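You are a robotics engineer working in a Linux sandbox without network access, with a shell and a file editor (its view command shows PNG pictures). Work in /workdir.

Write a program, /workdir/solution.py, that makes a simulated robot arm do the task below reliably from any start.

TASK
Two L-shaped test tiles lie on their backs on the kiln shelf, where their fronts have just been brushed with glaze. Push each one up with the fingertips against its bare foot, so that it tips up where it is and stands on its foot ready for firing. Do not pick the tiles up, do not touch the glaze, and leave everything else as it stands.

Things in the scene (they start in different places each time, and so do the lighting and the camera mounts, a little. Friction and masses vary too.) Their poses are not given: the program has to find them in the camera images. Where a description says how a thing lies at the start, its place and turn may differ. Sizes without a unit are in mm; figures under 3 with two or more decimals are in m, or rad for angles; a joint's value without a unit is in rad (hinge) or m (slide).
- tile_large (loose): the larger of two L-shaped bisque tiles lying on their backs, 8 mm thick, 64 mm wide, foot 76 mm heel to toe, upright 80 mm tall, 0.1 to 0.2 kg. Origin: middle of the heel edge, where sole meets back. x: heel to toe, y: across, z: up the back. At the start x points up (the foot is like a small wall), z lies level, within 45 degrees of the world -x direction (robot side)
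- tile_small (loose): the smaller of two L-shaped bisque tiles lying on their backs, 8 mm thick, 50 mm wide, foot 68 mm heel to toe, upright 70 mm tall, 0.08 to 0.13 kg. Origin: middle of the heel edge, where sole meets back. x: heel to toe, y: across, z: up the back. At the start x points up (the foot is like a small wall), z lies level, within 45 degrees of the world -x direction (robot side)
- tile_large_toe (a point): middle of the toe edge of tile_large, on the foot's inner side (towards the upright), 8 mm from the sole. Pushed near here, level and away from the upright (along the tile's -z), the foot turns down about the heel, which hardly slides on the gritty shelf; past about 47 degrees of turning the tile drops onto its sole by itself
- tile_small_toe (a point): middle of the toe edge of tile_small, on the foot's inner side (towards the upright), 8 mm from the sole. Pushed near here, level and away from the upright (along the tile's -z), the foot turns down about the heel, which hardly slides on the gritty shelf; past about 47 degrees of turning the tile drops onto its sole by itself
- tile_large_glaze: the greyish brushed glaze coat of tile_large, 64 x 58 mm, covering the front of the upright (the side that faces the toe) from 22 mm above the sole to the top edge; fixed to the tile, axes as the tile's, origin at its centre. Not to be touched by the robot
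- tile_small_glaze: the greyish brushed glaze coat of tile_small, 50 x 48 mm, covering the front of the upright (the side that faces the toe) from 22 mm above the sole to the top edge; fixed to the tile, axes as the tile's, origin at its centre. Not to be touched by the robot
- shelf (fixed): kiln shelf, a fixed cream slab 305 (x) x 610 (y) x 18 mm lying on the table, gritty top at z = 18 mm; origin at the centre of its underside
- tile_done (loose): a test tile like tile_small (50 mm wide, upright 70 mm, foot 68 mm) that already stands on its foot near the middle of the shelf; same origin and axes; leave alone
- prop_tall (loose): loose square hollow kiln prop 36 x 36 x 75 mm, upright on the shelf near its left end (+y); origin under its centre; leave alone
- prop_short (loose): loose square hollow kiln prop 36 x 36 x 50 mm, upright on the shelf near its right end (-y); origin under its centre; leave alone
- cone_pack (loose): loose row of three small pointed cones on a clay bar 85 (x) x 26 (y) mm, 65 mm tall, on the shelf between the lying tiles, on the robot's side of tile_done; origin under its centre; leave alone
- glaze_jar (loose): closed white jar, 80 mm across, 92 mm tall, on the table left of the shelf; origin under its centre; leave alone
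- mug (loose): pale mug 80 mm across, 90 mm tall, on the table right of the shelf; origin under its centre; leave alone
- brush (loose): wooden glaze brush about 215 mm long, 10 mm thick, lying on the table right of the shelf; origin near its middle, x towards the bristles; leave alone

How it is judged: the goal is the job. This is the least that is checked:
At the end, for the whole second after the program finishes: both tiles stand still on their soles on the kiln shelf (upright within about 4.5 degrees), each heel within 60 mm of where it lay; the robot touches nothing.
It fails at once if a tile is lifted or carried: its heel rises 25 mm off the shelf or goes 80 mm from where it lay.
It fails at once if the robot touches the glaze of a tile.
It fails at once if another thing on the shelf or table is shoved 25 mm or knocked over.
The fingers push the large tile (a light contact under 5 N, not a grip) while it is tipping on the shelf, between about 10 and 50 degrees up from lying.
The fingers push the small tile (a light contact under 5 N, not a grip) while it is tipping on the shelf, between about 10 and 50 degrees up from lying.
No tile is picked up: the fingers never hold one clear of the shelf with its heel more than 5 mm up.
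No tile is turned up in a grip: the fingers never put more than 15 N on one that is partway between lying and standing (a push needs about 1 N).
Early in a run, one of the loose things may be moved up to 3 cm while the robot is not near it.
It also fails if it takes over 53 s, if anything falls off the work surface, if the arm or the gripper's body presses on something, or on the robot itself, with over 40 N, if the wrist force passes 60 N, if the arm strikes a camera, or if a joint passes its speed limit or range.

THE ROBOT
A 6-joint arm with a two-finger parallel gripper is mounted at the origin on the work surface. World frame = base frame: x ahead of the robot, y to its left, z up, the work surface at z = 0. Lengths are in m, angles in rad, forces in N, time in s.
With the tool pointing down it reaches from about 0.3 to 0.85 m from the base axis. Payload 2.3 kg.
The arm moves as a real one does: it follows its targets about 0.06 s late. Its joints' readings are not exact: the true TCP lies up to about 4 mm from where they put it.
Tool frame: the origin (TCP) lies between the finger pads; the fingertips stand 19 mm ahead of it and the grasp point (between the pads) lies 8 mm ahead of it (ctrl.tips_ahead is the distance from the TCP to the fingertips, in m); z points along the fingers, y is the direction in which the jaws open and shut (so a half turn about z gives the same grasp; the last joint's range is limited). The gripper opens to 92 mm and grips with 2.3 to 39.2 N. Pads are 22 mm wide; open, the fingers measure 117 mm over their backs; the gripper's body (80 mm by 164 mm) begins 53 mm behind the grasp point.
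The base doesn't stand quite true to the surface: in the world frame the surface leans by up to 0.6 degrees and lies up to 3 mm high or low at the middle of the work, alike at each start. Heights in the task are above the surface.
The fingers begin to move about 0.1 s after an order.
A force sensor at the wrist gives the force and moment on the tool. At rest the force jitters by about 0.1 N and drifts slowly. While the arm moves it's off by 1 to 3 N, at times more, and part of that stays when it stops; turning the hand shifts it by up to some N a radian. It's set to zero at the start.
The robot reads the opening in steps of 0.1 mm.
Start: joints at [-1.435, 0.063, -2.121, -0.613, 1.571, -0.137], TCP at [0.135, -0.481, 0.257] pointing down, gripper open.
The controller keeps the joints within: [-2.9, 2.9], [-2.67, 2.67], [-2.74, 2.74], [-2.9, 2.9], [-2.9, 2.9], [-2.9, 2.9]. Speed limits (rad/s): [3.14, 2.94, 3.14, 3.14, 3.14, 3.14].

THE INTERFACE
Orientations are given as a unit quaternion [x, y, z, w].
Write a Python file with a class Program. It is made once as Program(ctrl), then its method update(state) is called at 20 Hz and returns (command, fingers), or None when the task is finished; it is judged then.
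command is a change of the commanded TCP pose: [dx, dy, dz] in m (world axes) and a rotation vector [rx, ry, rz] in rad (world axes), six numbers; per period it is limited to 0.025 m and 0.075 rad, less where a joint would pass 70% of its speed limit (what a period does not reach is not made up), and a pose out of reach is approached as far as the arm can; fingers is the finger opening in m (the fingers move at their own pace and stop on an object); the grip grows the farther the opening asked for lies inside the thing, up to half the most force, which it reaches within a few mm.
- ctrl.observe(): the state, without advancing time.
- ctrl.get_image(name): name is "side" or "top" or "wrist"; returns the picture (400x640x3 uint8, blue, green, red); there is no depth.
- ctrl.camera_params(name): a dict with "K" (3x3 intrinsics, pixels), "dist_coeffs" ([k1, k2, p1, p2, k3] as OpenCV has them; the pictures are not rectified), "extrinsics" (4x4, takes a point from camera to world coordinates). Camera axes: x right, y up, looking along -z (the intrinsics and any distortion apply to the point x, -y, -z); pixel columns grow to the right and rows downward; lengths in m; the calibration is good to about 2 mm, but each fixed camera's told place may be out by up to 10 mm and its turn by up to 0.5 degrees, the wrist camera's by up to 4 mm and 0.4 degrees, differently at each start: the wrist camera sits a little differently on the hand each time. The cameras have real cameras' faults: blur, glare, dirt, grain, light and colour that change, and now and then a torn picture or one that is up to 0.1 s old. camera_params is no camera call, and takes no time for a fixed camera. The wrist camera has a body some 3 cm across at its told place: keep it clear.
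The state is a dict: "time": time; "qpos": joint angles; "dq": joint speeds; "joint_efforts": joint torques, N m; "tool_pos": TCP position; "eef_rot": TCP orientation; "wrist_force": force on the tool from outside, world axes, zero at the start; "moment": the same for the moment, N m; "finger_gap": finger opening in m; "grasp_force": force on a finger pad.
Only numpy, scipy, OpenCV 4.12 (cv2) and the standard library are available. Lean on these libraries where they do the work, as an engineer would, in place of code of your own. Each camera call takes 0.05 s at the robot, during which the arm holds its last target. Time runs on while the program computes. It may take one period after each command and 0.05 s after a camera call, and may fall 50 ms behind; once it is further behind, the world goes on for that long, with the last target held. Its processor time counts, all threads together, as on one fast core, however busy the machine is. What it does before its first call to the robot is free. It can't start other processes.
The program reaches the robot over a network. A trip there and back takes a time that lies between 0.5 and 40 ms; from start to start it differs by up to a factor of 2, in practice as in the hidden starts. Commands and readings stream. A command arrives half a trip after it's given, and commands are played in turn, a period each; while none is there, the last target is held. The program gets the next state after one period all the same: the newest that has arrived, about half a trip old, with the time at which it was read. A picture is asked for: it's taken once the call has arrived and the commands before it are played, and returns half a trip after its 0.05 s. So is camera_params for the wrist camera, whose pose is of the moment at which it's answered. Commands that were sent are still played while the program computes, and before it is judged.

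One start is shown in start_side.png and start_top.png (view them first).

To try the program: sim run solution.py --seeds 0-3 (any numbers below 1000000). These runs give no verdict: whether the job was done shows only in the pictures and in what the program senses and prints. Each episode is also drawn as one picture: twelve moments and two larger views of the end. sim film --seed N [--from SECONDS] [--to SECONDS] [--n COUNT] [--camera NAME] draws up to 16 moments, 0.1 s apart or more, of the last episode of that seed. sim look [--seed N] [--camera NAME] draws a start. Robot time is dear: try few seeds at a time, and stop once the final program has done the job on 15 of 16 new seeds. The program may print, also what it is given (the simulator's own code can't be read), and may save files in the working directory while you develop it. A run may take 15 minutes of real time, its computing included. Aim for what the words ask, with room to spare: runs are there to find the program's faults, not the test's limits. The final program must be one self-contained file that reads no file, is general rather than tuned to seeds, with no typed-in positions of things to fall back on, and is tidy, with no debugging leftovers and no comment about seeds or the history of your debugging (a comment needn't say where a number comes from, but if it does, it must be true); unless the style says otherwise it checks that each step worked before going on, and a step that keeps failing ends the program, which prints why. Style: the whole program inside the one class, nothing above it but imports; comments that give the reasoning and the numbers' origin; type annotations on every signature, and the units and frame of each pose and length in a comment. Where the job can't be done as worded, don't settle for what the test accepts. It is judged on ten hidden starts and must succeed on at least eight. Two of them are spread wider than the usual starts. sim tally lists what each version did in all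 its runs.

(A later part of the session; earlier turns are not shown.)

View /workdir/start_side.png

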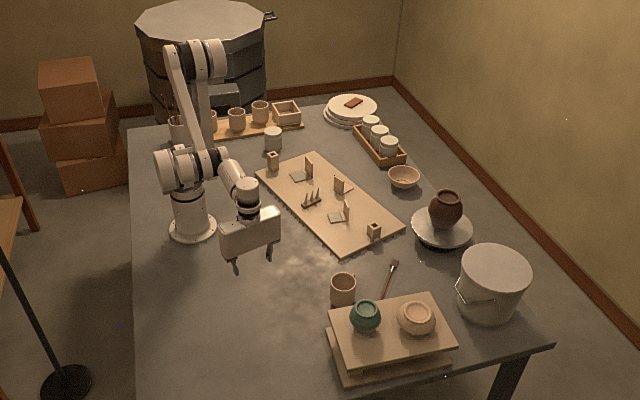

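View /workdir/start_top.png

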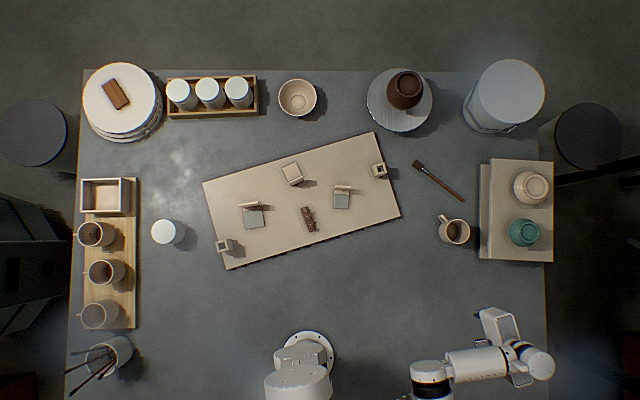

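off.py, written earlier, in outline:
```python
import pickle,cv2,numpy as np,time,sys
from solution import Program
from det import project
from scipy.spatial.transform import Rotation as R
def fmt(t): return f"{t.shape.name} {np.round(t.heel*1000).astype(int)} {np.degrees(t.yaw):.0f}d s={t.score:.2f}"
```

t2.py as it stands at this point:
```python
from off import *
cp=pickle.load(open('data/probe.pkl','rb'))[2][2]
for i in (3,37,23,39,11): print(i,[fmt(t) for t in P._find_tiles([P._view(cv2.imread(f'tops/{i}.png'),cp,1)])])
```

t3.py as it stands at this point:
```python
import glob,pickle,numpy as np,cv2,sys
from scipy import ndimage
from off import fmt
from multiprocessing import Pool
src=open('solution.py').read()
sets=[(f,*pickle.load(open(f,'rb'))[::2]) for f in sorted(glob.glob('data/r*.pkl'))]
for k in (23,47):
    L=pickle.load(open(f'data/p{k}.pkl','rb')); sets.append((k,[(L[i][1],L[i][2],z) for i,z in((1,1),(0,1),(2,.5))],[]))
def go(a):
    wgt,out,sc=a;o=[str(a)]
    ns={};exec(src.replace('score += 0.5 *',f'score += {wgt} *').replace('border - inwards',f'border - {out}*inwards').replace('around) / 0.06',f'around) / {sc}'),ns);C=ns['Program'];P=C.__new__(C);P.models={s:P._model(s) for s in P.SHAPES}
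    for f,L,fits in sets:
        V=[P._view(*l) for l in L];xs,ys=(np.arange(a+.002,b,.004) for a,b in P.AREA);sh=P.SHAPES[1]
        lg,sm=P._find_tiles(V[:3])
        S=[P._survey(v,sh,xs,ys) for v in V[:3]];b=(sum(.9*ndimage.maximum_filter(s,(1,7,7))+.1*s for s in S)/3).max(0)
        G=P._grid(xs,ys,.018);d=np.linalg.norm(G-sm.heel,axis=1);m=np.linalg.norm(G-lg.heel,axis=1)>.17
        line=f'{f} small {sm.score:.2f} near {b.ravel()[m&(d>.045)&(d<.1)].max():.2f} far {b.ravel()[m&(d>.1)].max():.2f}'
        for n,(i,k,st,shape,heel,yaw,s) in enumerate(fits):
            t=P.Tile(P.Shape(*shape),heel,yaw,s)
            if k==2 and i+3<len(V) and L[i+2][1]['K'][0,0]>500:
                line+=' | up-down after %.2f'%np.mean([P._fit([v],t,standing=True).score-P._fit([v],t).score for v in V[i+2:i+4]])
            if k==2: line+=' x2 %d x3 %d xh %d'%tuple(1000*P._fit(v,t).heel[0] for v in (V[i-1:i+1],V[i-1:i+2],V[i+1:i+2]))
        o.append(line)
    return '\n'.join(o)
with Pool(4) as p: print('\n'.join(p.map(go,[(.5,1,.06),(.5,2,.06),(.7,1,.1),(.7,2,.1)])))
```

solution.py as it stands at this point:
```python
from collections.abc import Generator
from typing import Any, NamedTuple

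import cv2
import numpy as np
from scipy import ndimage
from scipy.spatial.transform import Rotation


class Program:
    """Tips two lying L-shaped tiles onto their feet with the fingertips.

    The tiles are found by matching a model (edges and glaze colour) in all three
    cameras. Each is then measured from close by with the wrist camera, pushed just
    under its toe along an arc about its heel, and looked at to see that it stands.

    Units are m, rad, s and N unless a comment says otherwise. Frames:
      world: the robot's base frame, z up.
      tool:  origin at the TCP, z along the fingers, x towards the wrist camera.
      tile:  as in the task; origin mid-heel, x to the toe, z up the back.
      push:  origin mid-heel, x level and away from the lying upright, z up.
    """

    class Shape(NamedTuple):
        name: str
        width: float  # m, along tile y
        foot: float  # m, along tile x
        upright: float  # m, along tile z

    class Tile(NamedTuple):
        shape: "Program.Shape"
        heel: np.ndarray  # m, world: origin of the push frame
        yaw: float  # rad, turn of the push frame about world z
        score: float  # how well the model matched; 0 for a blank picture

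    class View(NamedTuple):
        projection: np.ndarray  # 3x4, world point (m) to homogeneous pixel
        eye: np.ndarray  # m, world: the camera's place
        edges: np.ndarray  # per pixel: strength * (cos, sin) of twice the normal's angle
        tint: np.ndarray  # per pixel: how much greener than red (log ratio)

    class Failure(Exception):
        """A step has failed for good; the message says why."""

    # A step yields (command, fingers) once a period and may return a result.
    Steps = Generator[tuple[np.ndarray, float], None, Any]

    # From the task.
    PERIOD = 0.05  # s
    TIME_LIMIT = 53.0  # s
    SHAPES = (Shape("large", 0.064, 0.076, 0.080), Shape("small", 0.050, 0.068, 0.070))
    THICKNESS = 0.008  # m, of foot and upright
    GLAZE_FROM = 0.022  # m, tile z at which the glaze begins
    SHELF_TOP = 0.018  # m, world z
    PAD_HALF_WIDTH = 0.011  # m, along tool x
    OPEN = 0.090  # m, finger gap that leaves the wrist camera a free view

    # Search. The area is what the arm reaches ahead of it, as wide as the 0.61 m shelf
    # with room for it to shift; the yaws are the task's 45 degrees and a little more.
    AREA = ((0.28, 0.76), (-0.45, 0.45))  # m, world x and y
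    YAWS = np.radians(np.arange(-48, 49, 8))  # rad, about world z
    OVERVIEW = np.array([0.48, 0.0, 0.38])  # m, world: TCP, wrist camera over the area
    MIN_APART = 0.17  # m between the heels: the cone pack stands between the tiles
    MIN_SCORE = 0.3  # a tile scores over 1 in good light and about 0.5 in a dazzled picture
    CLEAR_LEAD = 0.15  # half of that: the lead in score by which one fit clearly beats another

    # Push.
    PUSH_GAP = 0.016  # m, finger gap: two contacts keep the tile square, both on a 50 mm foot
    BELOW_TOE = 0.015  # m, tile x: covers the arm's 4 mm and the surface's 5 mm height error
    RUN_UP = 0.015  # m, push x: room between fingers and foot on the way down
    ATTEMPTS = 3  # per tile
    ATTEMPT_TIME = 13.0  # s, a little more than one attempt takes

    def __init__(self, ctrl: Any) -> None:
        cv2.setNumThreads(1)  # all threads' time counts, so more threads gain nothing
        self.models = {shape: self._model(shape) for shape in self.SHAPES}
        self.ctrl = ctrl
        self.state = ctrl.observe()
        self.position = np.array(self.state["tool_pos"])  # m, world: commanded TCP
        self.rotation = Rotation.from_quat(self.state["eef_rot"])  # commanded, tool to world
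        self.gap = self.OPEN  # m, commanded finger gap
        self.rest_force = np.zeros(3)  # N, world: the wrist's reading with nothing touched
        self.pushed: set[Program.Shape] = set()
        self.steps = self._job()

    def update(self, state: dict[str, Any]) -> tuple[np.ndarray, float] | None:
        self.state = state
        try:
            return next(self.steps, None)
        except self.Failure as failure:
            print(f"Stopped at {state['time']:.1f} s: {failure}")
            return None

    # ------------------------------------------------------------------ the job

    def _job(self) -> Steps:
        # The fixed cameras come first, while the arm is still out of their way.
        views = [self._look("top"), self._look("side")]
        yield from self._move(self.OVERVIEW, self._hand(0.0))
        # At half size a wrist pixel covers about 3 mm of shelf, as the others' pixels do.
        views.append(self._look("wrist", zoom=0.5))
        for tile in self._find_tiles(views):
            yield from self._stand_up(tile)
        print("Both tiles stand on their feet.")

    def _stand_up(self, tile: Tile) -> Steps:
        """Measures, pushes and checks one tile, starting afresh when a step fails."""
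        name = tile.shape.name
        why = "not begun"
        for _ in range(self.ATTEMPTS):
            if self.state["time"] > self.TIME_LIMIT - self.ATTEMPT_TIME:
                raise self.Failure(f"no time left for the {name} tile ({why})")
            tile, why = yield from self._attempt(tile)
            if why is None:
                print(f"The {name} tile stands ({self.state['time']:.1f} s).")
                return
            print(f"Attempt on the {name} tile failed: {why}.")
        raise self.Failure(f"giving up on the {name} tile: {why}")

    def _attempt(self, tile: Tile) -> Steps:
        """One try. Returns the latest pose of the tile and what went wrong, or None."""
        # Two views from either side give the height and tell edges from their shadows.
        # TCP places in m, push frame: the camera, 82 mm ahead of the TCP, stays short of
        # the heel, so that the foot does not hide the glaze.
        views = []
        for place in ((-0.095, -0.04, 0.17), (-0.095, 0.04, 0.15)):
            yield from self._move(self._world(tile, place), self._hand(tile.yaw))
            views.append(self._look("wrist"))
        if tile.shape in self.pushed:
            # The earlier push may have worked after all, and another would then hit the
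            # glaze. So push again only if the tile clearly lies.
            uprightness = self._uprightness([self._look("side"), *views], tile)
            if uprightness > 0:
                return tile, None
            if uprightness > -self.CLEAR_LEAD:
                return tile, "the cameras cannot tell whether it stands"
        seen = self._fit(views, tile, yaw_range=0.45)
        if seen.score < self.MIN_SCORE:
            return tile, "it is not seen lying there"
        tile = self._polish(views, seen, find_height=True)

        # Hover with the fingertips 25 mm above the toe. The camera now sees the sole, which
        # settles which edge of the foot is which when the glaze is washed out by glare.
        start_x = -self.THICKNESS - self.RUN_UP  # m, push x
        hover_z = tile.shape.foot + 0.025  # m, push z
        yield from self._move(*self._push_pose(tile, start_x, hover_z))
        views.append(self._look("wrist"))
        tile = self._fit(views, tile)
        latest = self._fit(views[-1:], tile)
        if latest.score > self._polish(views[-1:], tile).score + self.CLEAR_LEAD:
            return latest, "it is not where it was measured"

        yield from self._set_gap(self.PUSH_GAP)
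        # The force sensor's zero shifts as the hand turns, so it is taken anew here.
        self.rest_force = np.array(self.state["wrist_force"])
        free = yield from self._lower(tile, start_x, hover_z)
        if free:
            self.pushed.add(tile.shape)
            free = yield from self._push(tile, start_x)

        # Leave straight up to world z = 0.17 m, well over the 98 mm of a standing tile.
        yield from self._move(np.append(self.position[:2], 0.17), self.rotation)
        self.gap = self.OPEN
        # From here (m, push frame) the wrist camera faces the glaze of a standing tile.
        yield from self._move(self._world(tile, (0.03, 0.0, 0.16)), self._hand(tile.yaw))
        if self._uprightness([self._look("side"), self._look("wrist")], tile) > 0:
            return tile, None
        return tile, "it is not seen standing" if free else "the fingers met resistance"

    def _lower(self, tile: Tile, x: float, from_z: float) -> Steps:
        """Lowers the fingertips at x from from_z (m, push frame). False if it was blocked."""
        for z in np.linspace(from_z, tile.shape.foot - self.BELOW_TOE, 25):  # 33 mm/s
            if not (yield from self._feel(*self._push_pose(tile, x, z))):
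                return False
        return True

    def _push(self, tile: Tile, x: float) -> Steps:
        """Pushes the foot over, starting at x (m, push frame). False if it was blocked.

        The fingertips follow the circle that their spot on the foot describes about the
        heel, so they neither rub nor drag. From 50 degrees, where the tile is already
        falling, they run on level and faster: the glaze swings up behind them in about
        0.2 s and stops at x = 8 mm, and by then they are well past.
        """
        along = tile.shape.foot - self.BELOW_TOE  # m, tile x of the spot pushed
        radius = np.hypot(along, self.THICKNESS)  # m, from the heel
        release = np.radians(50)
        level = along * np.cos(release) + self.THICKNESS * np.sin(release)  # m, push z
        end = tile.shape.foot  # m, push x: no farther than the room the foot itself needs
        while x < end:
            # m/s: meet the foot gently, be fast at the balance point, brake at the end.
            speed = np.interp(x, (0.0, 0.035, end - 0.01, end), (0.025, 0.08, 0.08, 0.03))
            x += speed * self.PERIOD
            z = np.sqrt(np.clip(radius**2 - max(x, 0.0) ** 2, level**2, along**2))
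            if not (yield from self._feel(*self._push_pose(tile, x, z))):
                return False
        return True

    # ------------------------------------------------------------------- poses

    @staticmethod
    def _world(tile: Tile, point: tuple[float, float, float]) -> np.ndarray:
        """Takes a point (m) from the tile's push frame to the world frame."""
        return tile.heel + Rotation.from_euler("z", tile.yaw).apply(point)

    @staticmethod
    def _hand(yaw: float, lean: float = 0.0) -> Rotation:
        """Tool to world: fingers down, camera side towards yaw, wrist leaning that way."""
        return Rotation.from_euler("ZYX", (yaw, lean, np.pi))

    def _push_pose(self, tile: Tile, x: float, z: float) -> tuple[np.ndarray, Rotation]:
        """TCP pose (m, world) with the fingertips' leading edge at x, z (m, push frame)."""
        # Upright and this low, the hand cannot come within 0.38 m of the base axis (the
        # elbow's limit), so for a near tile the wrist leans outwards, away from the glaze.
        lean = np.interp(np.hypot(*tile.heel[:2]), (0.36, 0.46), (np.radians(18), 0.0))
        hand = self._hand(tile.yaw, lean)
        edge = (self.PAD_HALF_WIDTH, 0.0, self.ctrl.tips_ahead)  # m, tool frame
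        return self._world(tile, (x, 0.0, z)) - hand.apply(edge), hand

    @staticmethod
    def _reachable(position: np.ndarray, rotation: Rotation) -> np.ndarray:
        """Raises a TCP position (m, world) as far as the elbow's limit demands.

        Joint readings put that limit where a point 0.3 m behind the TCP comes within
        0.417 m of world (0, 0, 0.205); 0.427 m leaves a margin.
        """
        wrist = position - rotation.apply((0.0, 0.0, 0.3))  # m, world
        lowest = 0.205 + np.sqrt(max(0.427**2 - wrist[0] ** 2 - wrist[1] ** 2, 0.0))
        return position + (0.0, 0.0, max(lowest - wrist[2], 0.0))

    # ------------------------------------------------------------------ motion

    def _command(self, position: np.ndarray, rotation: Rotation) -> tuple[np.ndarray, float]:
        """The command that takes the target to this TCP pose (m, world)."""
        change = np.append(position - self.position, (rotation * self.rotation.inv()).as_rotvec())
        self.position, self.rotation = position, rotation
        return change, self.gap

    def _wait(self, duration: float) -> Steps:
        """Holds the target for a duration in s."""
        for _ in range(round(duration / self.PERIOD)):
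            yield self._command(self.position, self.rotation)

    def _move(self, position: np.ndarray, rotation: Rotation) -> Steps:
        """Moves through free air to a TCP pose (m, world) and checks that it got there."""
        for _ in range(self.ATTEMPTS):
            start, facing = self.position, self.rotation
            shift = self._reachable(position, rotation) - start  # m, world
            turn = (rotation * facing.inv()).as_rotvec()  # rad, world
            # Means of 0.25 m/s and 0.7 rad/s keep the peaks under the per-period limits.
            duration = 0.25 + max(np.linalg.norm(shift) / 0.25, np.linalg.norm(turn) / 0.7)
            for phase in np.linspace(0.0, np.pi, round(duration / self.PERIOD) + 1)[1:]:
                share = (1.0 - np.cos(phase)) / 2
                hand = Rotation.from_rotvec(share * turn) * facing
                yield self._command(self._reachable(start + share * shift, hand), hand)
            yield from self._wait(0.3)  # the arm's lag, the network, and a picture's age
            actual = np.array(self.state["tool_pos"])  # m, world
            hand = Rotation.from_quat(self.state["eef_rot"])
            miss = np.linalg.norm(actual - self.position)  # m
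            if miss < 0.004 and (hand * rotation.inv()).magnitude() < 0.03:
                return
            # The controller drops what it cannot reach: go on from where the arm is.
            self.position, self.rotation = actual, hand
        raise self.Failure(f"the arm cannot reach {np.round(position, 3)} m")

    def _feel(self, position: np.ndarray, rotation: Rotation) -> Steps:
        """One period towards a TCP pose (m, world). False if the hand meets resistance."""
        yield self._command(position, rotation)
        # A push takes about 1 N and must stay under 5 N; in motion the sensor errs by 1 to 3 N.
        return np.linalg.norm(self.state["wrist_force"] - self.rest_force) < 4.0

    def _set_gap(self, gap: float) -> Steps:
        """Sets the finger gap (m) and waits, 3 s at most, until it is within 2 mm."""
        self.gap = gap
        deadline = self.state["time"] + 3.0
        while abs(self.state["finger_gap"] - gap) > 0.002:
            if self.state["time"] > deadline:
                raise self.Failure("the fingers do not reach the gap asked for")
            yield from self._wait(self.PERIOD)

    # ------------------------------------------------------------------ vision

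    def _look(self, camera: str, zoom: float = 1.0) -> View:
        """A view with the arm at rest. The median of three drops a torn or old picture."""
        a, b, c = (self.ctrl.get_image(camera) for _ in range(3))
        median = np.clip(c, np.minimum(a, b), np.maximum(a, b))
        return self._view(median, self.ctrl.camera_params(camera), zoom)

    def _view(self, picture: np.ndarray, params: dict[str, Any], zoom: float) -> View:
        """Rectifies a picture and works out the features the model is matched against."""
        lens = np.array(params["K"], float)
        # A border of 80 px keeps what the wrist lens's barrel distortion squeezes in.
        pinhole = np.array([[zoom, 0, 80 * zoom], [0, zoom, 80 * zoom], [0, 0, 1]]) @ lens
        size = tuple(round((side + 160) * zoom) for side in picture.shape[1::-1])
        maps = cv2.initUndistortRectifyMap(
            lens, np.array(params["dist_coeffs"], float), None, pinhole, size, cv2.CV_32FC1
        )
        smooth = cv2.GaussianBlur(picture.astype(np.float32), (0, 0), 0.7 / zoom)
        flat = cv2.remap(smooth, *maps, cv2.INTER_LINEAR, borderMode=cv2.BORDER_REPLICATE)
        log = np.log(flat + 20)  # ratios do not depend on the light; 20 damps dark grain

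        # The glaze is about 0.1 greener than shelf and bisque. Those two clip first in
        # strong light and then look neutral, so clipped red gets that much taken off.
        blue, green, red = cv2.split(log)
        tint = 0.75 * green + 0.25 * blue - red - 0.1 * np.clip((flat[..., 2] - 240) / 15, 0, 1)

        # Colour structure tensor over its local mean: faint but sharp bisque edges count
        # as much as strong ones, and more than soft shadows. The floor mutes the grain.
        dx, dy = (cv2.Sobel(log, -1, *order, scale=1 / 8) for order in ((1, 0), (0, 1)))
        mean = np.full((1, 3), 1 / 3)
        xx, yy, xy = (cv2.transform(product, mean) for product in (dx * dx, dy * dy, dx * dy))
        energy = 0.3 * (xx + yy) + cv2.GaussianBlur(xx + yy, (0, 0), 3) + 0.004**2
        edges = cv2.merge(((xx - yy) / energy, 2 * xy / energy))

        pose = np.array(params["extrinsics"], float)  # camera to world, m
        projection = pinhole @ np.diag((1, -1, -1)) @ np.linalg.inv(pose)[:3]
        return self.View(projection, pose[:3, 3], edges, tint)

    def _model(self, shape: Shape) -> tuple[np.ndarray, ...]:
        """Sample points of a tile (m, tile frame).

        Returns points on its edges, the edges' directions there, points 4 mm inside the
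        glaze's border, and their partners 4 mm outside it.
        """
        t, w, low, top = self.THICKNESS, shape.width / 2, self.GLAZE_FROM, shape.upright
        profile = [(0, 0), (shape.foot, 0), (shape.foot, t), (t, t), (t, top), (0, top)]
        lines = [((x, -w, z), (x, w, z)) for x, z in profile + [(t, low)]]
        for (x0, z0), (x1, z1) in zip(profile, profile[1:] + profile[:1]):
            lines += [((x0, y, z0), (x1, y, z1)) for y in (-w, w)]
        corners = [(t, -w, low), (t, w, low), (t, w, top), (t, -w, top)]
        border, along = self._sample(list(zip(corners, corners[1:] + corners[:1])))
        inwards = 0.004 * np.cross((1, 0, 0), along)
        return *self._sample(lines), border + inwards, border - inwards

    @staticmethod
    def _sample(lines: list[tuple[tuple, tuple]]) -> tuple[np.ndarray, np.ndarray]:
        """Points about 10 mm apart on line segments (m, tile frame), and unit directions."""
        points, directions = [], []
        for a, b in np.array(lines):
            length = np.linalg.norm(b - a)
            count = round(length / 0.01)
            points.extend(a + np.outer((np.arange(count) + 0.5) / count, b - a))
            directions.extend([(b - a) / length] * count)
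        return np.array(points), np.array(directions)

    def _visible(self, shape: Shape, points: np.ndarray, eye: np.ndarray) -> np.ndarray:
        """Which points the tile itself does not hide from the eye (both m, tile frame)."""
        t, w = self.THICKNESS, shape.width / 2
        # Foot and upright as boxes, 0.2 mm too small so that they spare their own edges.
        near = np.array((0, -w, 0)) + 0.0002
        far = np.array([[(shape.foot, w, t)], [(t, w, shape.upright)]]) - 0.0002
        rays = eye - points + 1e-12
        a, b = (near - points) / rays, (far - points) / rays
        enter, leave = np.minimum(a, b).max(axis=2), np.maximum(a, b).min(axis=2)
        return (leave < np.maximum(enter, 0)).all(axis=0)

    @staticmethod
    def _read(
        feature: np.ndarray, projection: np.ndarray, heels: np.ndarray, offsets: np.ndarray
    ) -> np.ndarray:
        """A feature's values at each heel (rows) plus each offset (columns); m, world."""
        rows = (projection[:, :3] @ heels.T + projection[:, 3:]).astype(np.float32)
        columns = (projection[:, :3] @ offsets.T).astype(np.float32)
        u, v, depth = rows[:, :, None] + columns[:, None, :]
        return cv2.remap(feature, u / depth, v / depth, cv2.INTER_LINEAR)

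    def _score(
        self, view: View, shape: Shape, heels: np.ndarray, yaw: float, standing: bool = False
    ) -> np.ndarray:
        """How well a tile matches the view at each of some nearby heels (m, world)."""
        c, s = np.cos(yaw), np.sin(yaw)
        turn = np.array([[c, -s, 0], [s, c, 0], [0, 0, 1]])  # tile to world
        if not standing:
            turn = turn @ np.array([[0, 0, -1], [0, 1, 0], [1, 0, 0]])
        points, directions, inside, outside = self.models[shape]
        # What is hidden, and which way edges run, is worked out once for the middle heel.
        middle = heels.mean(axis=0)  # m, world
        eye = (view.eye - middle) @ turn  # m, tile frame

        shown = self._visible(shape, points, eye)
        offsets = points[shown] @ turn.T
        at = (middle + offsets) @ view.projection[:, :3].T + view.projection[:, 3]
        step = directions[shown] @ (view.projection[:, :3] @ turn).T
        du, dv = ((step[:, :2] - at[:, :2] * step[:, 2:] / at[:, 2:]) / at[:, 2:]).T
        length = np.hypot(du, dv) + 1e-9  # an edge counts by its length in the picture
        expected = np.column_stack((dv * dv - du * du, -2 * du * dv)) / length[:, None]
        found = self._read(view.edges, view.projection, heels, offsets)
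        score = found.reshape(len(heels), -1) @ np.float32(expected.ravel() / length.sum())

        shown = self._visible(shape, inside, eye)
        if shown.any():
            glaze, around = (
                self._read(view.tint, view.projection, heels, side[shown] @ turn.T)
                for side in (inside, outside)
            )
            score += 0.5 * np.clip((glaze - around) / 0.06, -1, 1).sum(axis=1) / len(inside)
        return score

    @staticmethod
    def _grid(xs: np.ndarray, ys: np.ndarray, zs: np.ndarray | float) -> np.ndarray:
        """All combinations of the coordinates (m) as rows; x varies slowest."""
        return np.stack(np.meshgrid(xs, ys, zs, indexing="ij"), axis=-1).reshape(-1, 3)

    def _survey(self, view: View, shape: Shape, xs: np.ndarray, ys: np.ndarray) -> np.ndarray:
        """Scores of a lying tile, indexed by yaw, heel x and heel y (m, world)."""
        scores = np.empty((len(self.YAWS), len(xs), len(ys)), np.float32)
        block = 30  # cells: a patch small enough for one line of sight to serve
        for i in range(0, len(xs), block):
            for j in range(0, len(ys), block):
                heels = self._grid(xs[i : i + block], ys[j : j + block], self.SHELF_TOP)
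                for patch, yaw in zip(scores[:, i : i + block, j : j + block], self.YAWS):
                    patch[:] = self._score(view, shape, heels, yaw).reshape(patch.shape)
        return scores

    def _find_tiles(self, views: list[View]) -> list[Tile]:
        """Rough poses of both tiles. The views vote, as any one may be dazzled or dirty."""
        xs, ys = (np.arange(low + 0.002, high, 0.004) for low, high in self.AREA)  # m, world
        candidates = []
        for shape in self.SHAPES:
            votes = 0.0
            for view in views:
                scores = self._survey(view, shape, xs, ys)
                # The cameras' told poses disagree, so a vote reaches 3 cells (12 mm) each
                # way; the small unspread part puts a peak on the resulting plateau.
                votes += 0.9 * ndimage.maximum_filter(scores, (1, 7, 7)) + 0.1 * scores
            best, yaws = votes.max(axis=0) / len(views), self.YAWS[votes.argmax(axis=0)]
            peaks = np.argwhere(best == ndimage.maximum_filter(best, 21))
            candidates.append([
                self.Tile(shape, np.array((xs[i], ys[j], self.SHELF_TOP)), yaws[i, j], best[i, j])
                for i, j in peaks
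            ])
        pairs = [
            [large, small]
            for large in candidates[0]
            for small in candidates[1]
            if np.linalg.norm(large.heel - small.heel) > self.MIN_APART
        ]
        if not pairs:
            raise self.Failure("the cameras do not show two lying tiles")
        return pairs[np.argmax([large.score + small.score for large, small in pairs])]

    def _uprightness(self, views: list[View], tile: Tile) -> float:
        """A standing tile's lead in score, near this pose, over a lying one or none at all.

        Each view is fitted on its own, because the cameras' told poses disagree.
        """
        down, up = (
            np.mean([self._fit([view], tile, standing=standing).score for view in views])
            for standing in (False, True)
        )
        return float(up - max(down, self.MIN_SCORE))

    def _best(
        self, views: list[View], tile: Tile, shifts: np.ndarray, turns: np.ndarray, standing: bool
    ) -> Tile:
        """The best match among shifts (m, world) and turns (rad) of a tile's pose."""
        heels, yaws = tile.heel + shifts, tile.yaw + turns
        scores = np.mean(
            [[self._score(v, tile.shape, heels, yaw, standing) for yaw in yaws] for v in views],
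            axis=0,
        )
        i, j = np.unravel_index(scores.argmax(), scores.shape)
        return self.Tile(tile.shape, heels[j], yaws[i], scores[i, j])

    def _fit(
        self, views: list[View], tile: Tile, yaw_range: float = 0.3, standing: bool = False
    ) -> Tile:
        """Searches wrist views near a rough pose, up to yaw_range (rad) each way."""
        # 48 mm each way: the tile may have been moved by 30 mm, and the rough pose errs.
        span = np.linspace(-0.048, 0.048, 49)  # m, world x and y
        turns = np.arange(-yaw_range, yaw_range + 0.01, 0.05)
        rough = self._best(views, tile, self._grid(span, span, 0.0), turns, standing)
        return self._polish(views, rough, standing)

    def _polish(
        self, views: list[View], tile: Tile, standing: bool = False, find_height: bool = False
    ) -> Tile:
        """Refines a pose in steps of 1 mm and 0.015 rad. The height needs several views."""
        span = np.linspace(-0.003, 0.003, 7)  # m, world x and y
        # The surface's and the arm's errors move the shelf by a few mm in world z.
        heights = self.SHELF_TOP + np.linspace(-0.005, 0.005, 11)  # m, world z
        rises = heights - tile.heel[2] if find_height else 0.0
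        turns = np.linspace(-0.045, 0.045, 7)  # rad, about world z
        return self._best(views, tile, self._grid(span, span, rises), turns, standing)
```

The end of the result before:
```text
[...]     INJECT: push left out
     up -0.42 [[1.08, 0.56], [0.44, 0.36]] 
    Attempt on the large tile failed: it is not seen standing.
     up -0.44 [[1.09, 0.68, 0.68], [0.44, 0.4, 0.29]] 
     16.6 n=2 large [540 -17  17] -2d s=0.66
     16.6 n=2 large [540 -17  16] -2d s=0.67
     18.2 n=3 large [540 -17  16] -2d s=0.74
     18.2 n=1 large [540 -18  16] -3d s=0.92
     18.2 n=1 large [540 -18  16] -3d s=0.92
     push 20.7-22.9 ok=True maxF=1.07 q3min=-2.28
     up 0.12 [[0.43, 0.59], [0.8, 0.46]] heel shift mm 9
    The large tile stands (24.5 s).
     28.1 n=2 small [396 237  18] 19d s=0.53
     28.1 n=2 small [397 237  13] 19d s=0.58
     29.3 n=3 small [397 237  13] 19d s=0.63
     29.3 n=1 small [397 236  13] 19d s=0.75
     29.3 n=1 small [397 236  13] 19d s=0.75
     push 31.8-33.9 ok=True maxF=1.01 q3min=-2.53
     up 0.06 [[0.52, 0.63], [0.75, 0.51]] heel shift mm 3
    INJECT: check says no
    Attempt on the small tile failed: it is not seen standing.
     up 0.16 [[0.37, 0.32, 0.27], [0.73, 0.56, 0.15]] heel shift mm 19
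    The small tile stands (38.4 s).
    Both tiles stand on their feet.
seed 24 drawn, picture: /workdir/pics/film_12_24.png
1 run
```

```bash
cd /workdir; sed -n 1,215p solution.py; awk 'length>100' solution.py; sim run solution.py --seeds 1000-1003
```

```text
from collections.abc import Generator
from typing import Any, NamedTuple

import cv2
import numpy as np
from scipy import ndimage
from scipy.spatial.transform import Rotation


class Program:
    """Tips two lying L-shaped tiles onto their feet with the fingertips.

    The tiles are found by matching a model (edges and glaze colour) in all three
    cameras. Each is then measured from close by with the wrist camera, pushed just
    under its toe along an arc about its heel, and looked at to see that it stands.

    Units are m, rad, s and N unless a comment says otherwise. Frames:
      world: the robot's base frame, z up.
      tool:  origin at the TCP, z along the fingers, x towards the wrist camera.
      tile:  as in the task; origin mid-heel, x to the toe, z up the back.
      push:  origin mid-heel, x level and away from the lying upright, z up.
    """

    class Shape(NamedTuple):
        name: str
        width: float  # m, along tile y
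        foot: float  # m, along tile x
        upright: float  # m, along tile z

    class Tile(NamedTuple):
        shape: "Program.Shape"
        heel: np.ndarray  # m, world: origin of the push frame
        yaw: float  # rad, turn of the push frame about world z
        score: float  # how well the model matched; 0 for a blank picture

    class View(NamedTuple):
        projection: np.ndarray  # 3x4, world point (m) to homogeneous pixel
        eye: np.ndarray  # m, world: the camera's place
        edges: np.ndarray  # per pixel: strength * (cos, sin) of twice the normal's angle
        tint: np.ndarray  # per pixel: how much greener than red (log ratio)

    class Failure(Exception):
        """A step has failed for good; the message says why."""

    # A step yields (command, fingers) once a period and may return a result.
    Steps = Generator[tuple[np.ndarray, float], None, Any]

    # From the task.
    PERIOD = 0.05  # s
    TIME_LIMIT = 53.0  # s
    SHAPES = (Shape("large", 0.064, 0.076, 0.080), Shape("small", 0.050, 0.068, 0.070))
    THICKNESS = 0.008  # m, of foot and upright
    GLAZE_FROM = 0.022  # m, tile z at which the glaze begins
    SHELF_TOP = 0.018  # m, world z
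    PAD_HALF_WIDTH = 0.011  # m, along tool x
    OPEN = 0.090  # m, finger gap that leaves the wrist camera a free view

    # Search. The area is what the arm reaches ahead of it, as wide as the 0.61 m shelf
    # with room for it to shift; the yaws are the task's 45 degrees and a little more.
    AREA = ((0.28, 0.76), (-0.45, 0.45))  # m, world x and y
    YAWS = np.radians(np.arange(-48, 49, 8))  # rad, about world z
    OVERVIEW = np.array([0.48, 0.0, 0.38])  # m, world: TCP, wrist camera over the area
    MIN_APART = 0.17  # m between the heels: the cone pack stands between the tiles
    MIN_SCORE = 0.3  # a tile scores over 1 in good light and about 0.5 in a dazzled picture
    CLEAR_LEAD = 0.15  # half of that: the lead in score by which one fit clearly beats another

    # Push.
    PUSH_GAP = 0.016  # m, finger gap: two contacts keep the tile square, both on a 50 mm foot
    BELOW_TOE = 0.015  # m, tile x: covers the arm's 4 mm and the surface's 5 mm height error
    RUN_UP = 0.015  # m, push x: room between fingers and foot on the way down
    ATTEMPTS = 3  # per tile
    ATTEMPT_TIME = 13.0  # s, a little more than one attempt takes

    def __init__(self, ctrl: Any) -> None:
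        cv2.setNumThreads(1)  # all threads' time counts, so more threads gain nothing
        self.models = {shape: self._model(shape) for shape in self.SHAPES}
        self.ctrl = ctrl
        self.state = ctrl.observe()
        self.position = np.array(self.state["tool_pos"])  # m, world: commanded TCP
        self.rotation = Rotation.from_quat(self.state["eef_rot"])  # commanded, tool to world
        self.gap = self.OPEN  # m, commanded finger gap
        self.rest_force = np.zeros(3)  # N, world: the wrist's reading with nothing touched
        self.pushed: set[Program.Shape] = set()
        self.steps = self._job()

    def update(self, state: dict[str, Any]) -> tuple[np.ndarray, float] | None:
        self.state = state
        try:
            return next(self.steps, None)
        except self.Failure as failure:
            print(f"Stopped at {state['time']:.1f} s: {failure}")
            return None

    # ------------------------------------------------------------------ the job

    def _job(self) -> Steps:
        # The fixed cameras come first, while the arm is still out of their way.
        views = [self._look("top"), self._look("side")]
        yield from self._move(self.OVERVIEW, self._hand(0.0))
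        # At half size a wrist pixel covers about 3 mm of shelf, as the others' pixels do.
        views.append(self._look("wrist", zoom=0.5))
        for tile in self._find_tiles(views):
            yield from self._stand_up(tile)
        print("Both tiles stand on their feet.")

    def _stand_up(self, tile: Tile) -> Steps:
        """Measures, pushes and checks one tile, starting afresh when a step fails."""
        name = tile.shape.name
        why = "not begun"
        for _ in range(self.ATTEMPTS):
            if self.state["time"] > self.TIME_LIMIT - self.ATTEMPT_TIME:
                raise self.Failure(f"no time left for the {name} tile ({why})")
            tile, why = yield from self._attempt(tile)
            if why is None:
                print(f"The {name} tile stands ({self.state['time']:.1f} s).")
                return
            print(f"Attempt on the {name} tile failed: {why}.")
        raise self.Failure(f"giving up on the {name} tile: {why}")

    def _attempt(self, tile: Tile) -> Steps:
        """One try. Returns the latest pose of the tile and what went wrong, or None."""
        # Two views from either side give the height and tell edges from their shadows.
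        # TCP places in m, push frame: the camera, 82 mm ahead of the TCP, stays short of
        # the heel, so that the foot does not hide the glaze.
        views = []
        for place in ((-0.095, -0.04, 0.17), (-0.095, 0.04, 0.15)):
            yield from self._move(self._world(tile, place), self._hand(tile.yaw))
            views.append(self._look("wrist"))
        if tile.shape in self.pushed:
            # The earlier push may have worked after all, and another would then hit the
            # glaze. So push again only if the tile clearly lies.
            uprightness = self._uprightness([self._look("side"), *views], tile)
            if uprightness > 0:
                return tile, None
            if uprightness > -self.CLEAR_LEAD:
                return tile, "the cameras cannot tell whether it stands"
        seen = self._fit(views, tile, yaw_range=0.45)
        if seen.score < self.MIN_SCORE:
            return tile, "it is not seen lying there"
        tile = self._polish(views, seen, find_height=True)

        # Hover with the fingertips 25 mm above the toe. The camera now sees the sole, which
        # settles which edge of the foot is which when the glaze is washed out by glare.
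        start_x = -self.THICKNESS - self.RUN_UP  # m, push x
        hover_z = tile.shape.foot + 0.025  # m, push z
        yield from self._move(*self._push_pose(tile, start_x, hover_z))
        views.append(self._look("wrist"))
        tile = self._fit(views, tile)
        latest = self._fit(views[-1:], tile)
        if latest.score > self._polish(views[-1:], tile).score + self.CLEAR_LEAD:
            return latest, "it is not where it was measured"

        yield from self._set_gap(self.PUSH_GAP)
        # The force sensor's zero shifts as the hand turns, so it is taken anew here.
        self.rest_force = np.array(self.state["wrist_force"])
        free = yield from self._lower(tile, start_x, hover_z)
        if free:
            self.pushed.add(tile.shape)
            free = yield from self._push(tile, start_x)

        # Leave straight up to world z = 0.17 m, well over the 98 mm of a standing tile.
        yield from self._move(np.append(self.position[:2], 0.17), self.rotation)
        self.gap = self.OPEN
        # From here (m, push frame) the wrist camera faces the glaze of a standing tile.
        yield from self._move(self._world(tile, (0.03, 0.0, 0.16)), self._hand(tile.yaw))
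        if self._uprightness([self._look("side"), self._look("wrist")], tile) > 0:
            return tile, None
        return tile, "it is not seen standing" if free else "the fingers met resistance"

    def _lower(self, tile: Tile, x: float, from_z: float) -> Steps:
        """Lowers the fingertips at x from from_z (m, push frame). False if it was blocked."""
        for z in np.linspace(from_z, tile.shape.foot - self.BELOW_TOE, 25):  # 33 mm/s
            if not (yield from self._feel(*self._push_pose(tile, x, z))):
                return False
        return True

    def _push(self, tile: Tile, x: float) -> Steps:
        """Pushes the foot over, starting at x (m, push frame). False if it was blocked.

        The fingertips follow the circle that their spot on the foot describes about the
        heel, so they neither rub nor drag. From 50 degrees, where the tile is already
        falling, they run on level and faster: the glaze swings up behind them in about
        0.2 s and stops at x = 8 mm, and by then they are well past.
        """
        along = tile.shape.foot - self.BELOW_TOE  # m, tile x of the spot pushed
        radius = np.hypot(along, self.THICKNESS)  # m, from the heel
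        release = np.radians(50)
        level = along * np.cos(release) + self.THICKNESS * np.sin(release)  # m, push z
        end = tile.shape.foot  # m, push x: no farther than the room the foot itself needs
        while x < end:
            # m/s: meet the foot gently, be fast at the balance point, brake at the end.
            speed = np.interp(x, (0.0, 0.035, end - 0.01, end), (0.025, 0.08, 0.08, 0.03))
            x += speed * self.PERIOD
            z = np.sqrt(np.clip(radius**2 - max(x, 0.0) ** 2, level**2, along**2))
            if not (yield from self._feel(*self._push_pose(tile, x, z))):
                return False
        return True

    # ------------------------------------------------------------------- poses

    @staticmethod
    def _world(tile: Tile, point: tuple[float, float, float]) -> np.ndarray:
        """Takes a point (m) from the tile's push frame to the world frame."""
        return tile.heel + Rotation.from_euler("z", tile.yaw).apply(point)

    @staticmethod
    def _hand(yaw: float, lean: float = 0.0) -> Rotation:
        """Tool to world: fingers down, camera side towards yaw, wrist leaning that way."""
        return Rotation.from_euler("ZYX", (yaw, lean, np.pi))

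    def _push_pose(self, tile: Tile, x: float, z: float) -> tuple[np.ndarray, Rotation]:
        """TCP pose (m, world) with the fingertips' leading edge at x, z (m, push frame)."""
        # Upright and this low, the hand cannot come within 0.38 m of the base axis (the
        # elbow's limit), so for a near tile the wrist leans outwards, away from the glaze.
        lean = np.interp(np.hypot(*tile.heel[:2]), (0.36, 0.46), (np.radians(18), 0.0))
seed 1000: ran (28.77 s, 2.67 s of it while the program computed)
  peaks (forces smoothed over 0.04 s; joint_speed as a share of its limit): {'wrist_N': 1.06, 'joint_speed': 0.41}
  printed:
    The large tile stands (16.0 s).
    The small tile stands (26.9 s).
    Both tiles stand on their feet.
seed 1001: ran (29.16 s, 2.27 s of it while the program computed)
  peaks (forces smoothed over 0.04 s; joint_speed as a share of its limit): {'wrist_N': 1.08, 'joint_speed': 0.36}
  printed:
    The large tile stands (15.9 s).
    The small tile stands (27.2 s).
    Both tiles stand on their feet.
seed 1002: ran (29.09 s, 2.56 s of it while the program computed)
  peaks (forces smoothed over 0.04 s; joint_speed as a share of its limit): {'wrist_N': 1.1, 'joint_speed': 0.33}
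  printed:
    The large tile stands (15.9 s).
    The small tile stands (27.1 s).
    Both tiles stand on their feet.
seed 1003: ran (28.99 s, 2.16 s of it while the program computed)
  peaks (forces smoothed over 0.04 s; joint_speed as a share of its limit): {'wrist_N': 1.09, 'joint_speed': 0.35}
  printed:
    The large tile stands (15.8 s).
    The small tile stands (27.0 s).
    Both tiles stand on their feet.
seed 1000 drawn, picture: /workdir/pics/film_16_1000.png
seed 1001 drawn, picture: /workdir/pics/film_16_1001.png
seed 1002 drawn, picture: /workdir/pics/film_16_1002.png
seed 1003 drawn, picture: /workdir/pics/film_16_1003.png
4 run
```

```bash
cd /workdir; sim run solution.py --seeds 1004-1007 | grep -v drawn; cat > ends.py <<'E'
import cv2,glob,sys,numpy as np
a=int(sys.argv[1]); ims=[cv2.putText(cv2.resize(cv2.imread(glob.glob(f'pics/film_*_{s}.png')[0])[675:],None,fx=.8,fy=.8,interpolation=cv2.INTER_AREA),str(s),(10,345),0,.8,(0,255,255),2) for s in range(a,a+8)]
cv2.imwrite('m.png',np.vstack([np.hstack(ims[i:i+2]) for i in range(0,8,2)]))
E
python3 ends.py 1000
```

View /workdir/m.png

```text
seed 1004: ran (51.63 s, 3.73 s of it while the program computed)
  peaks (forces smoothed over 0.04 s; joint_speed as a share of its limit): {'wrist_N': 1.97, 'joint_speed': 0.29}
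  printed:
    The large tile stands (16.6 s).
    Attempt on the small tile failed: it is not seen standing.
    Attempt on the small tile failed: it is not seen standing.
    Attempt on the small tile failed: it is not seen standing.
    Stopped at 49.6 s: giving up on the small tile: it is not seen standing
seed 1005: ran (29.04 s, 2.76 s of it while the program computed)
  peaks (forces smoothed over 0.04 s; joint_speed as a share of its limit): {'wrist_N': 1.1, 'joint_speed': 0.3}
  printed:
    The large tile stands (15.9 s).
    The small tile stands (27.1 s).
    Both tiles stand on their feet.
seed 1006: ran (29.02 s, 2.84 s of it while the program computed)
  peaks (forces smoothed over 0.04 s; joint_speed as a share of its limit): {'wrist_N': 1.11, 'joint_speed': 0.29}
  printed:
    The large tile stands (16.3 s).
    The small tile stands (27.1 s).
    Both tiles stand on their feet.
seed 1007: ran (30.03 s, 2.62 s of it while the program computed)
  peaks (forces smoothed over 0.04 s; joint_speed as a share of its limit): {'wrist_N': 1.1, 'joint_speed': 0.35}
  printed:
    The large tile stands (16.4 s).
    The small tile stands (28.0 s).
    Both tiles stand on their feet.
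4 run
```

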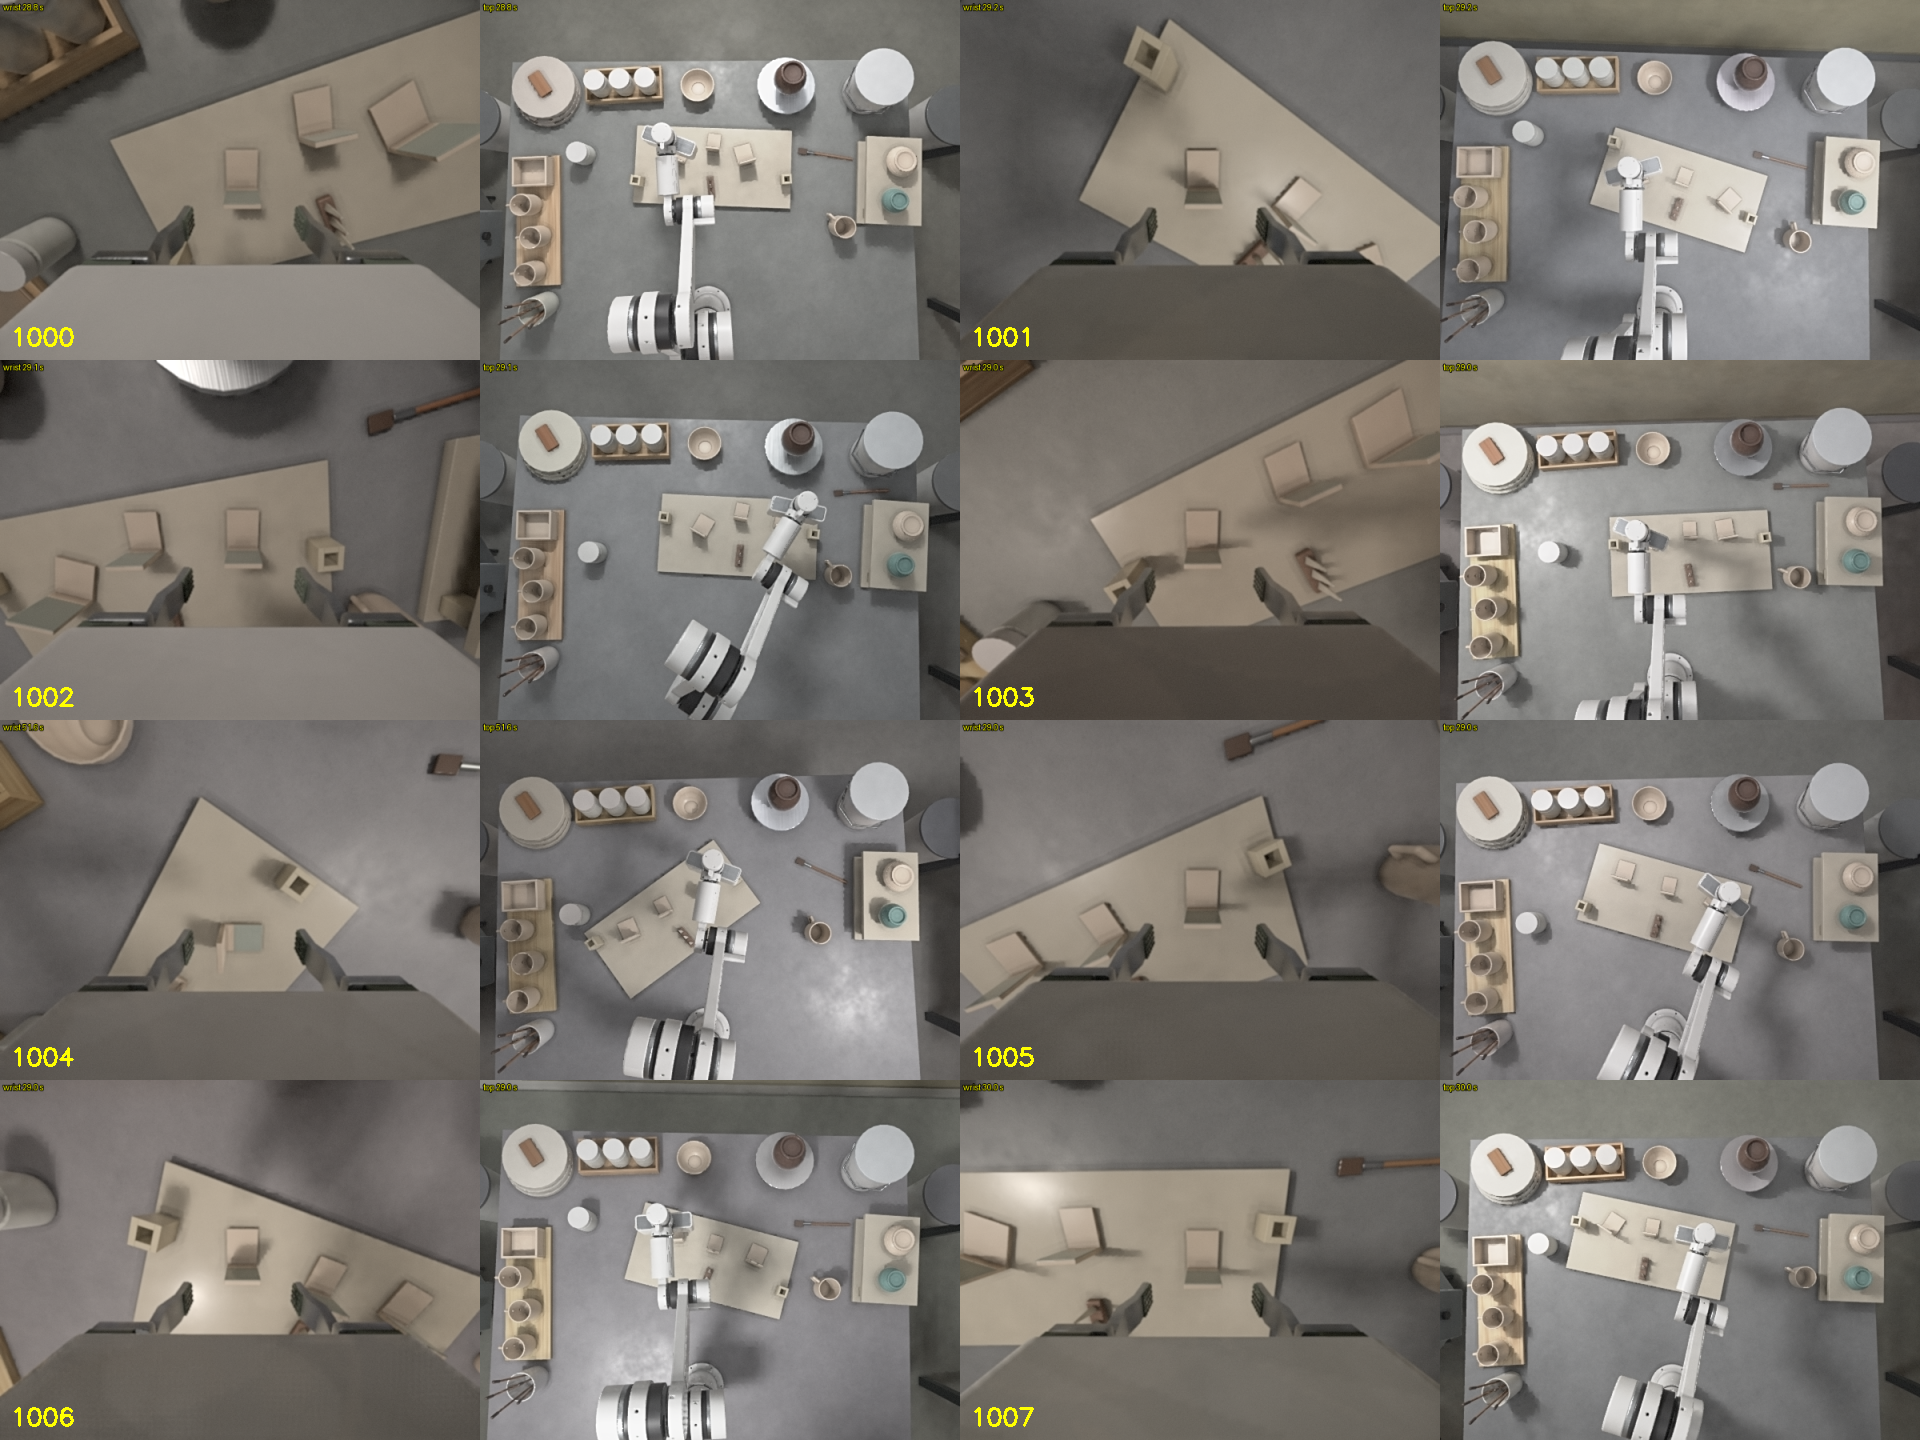

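```bash
cd /workdir; export OMP_NUM_THREADS=1 OPENBLAS_NUM_THREADS=1; python3 - <<'E'
s=open('solution.py').read()
def rep(a,b):
    global s
    assert s.count(a)==1,a
    s=s.replace(a,b)
rep("""    # with room for it to shift; the yaws are the task's 45 degrees and a little more.
""","""    # with room for it to shift. The yaws go well past the task's usual 45 degrees,
    # because some starts are spread wider.
""")
rep("np.arange(-48, 49, 8)","np.arange(-80, 81, 8)")
rep("""        seen = self._fit(views, tile, yaw_range=0.45)
""","""        fits = [self._fit(views, pose, yaw_range=0.45) for pose in self._quarter_turns(tile)]
        seen = fits[np.argmax([fit.score for fit in fits])]
""")
rep('''    def _uprightness(''','''    def _quarter_turns(self, tile: Tile) -> list[Tile]:
        """The pose and its quarter turns about the glaze, which is too square to tell them."""
        glaze_to_heel = (self.GLAZE_FROM + tile.shape.upright) / 2  # m, push x
        centre = self._world(tile, (-glaze_to_heel, 0.0, 0.0))  # m, world
        poses = []
        for yaw in tile.yaw + np.radians((-90, 0, 90)):
            heel = centre + glaze_to_heel * np.array((np.cos(yaw), np.sin(yaw), 0.0))
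            poses.append(tile._replace(heel=heel, yaw=yaw))
        return poses

    def _uprightness(''')
open('solution.py','w').write(s)
E
for s in 1004 $(seq 49 110); do f=$(sim look --seed $s --camera top | sed 's/picture: //'); mv $f tops/$s.png; done
cat > t4.py <<'E'
from off import *
import glob
from multiprocessing import Pool
cp=pickle.load(open('data/probe.pkl','rb'))[2][2]
def go(i):
    ts=P._find_tiles([P._view(cv2.imread(f'tops/{i}.png'),cp,1)])
    if any(abs(t.yaw)>.8 or np.hypot(*t.heel[:2])<.39 or t.heel[0]>.66 or abs(t.heel[1])>.35 for t in ts): return i,[fmt(t) for t in ts]
with Pool(4) as p:
    for r in p.map(go,[1004,*range(1,111)]):
        if r: print(r)
for f in sorted(glob.glob('data/r*.pkl')):
    L,_,fits=pickle.load(open(f,'rb'));V=[P._view(*l) for l in L];print(f,[fmt(t) for t in P._find_tiles(V[:3])],end=' ')
    for i,(shape,heel,yaw) in {x[0]:x[3:6] for x in fits if x[1]==2}.items():
        print([round(float(P._fit(V[i-1:i+1],q,.45).score),2) for q in P._quarter_turns(P.Tile(P.Shape(*shape),np.r_[heel[:2],.018],yaw,0))],end='')
    print()
E
python3 t4.py
```

```text
(1004, ['large [350 296  18] 24d s=1.13', 'small [518  44  18] 72d s=1.11'])
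(1, ['large [486  -4  18] 80d s=1.10', 'small [530 272  18] 0d s=1.12'])
(5, ['large [574 200  18] -48d s=1.06', 'small [498 -60  18] -32d s=1.10'])
(6, ['large [546 244  18] 16d s=1.05', 'small [670 -72  18] 48d s=0.95'])
(11, ['large [438 444  18] 0d s=0.67', 'small [482 -20  18] 8d s=1.21'])
(14, ['large [542  76  18] -8d s=0.97', 'small [ 402 -192   18] -56d s=1.03'])
(18, ['large [574   4  18] -32d s=1.13', 'small [ 306 -168   18] 64d s=1.00'])
(19, ['large [446 308  18] -8d s=1.27', 'small [386  20  18] -16d s=1.14'])
(28, ['large [494 -44  18] 48d s=1.09', 'small [366 204  18] 40d s=1.00'])
(31, ['large [ 578 -140   18] -8d s=1.11', 'small [474 132  18] 48d s=1.03'])
(38, ['large [534   8  18] -24d s=1.03', 'small [ 390 -232   18] -56d s=0.91'])
(42, ['large [478 -68  18] 32d s=1.05', 'small [374 256  18] 48d s=1.02'])
(45, ['large [346 276  18] 40d s=1.05', 'small [490  -8  18] 56d s=1.07'])
(53, ['large [530 244  18] 32d s=1.21', 'small [674 -36  18] 0d s=1.18'])
(59, ['large [526 244  18] 48d s=1.05', 'small [582 -20  18] 24d s=1.11'])
(61, ['large [394 292  18] 64d s=1.08', 'small [558  20  18] 48d s=0.95'])
(62, ['large [498 196  18] 8d s=1.08', 'small [ 434 -140   18] -48d s=1.23'])
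(75, ['large [ 502 -204   18] 48d s=0.97', 'small [418 128  18] 40d s=1.01'])
(76, ['large [490  96  18] 16d s=1.01', 'small [ 398 -196   18] -56d s=0.99'])
(77, ['large [ 394 -128   18] -56d s=1.19', 'small [510 132  18] -16d s=1.18'])
(82, ['large [682 -88  18] 8d s=0.91', 'small [502 208  18] 8d s=0.99'])
(94, ['large [470 136  18] 24d s=1.19', 'small [ 430 -188   18] -72d s=1.00'])
data/r386_138.pkl ['large [378 132  18] 40d s=0.85', 'small [490 -92  18] -8d s=0.85'] [0.67, 1.18, 0.66][0.86, 1.07, 0.84]
data/r466_-209.pkl ['large [ 470 -212   18] -40d s=1.09', 'small [510 112  18] -16d s=1.05'] [0.81, 1.44, 0.8][0.8, 1.5, 0.9]
data/r534_-19.pkl ['large [534 -20  18] 0d s=0.69', 'small [398 232  18] 24d s=0.67'] [0.49, 0.56, 0.52][0.4, 0.62, 0.52][0.34, 0.53, 0.38]
data/r534_-21.pkl ['large [534 -20  18] 0d s=0.70', 'small [398 232  18] 24d s=0.67'] [0.48, 0.54, 0.52][0.47, 0.62, 0.48][0.35, 0.54, 0.4]
data/r550_18.pkl ['large [550  16  18] -32d s=1.07', 'small [ 322 -208   18] -16d s=0.75'] [0.99, 1.29, 0.97][0.81, 1.43, 0.81]
data/r594_-65.pkl ['large [594 -64  18] 0d s=0.91', 'small [422 212  18] 48d s=0.79'] [0.44, 0.63, 0.55][0.34, 0.58, 0.45][0.36, 0.59, 0.41]
```

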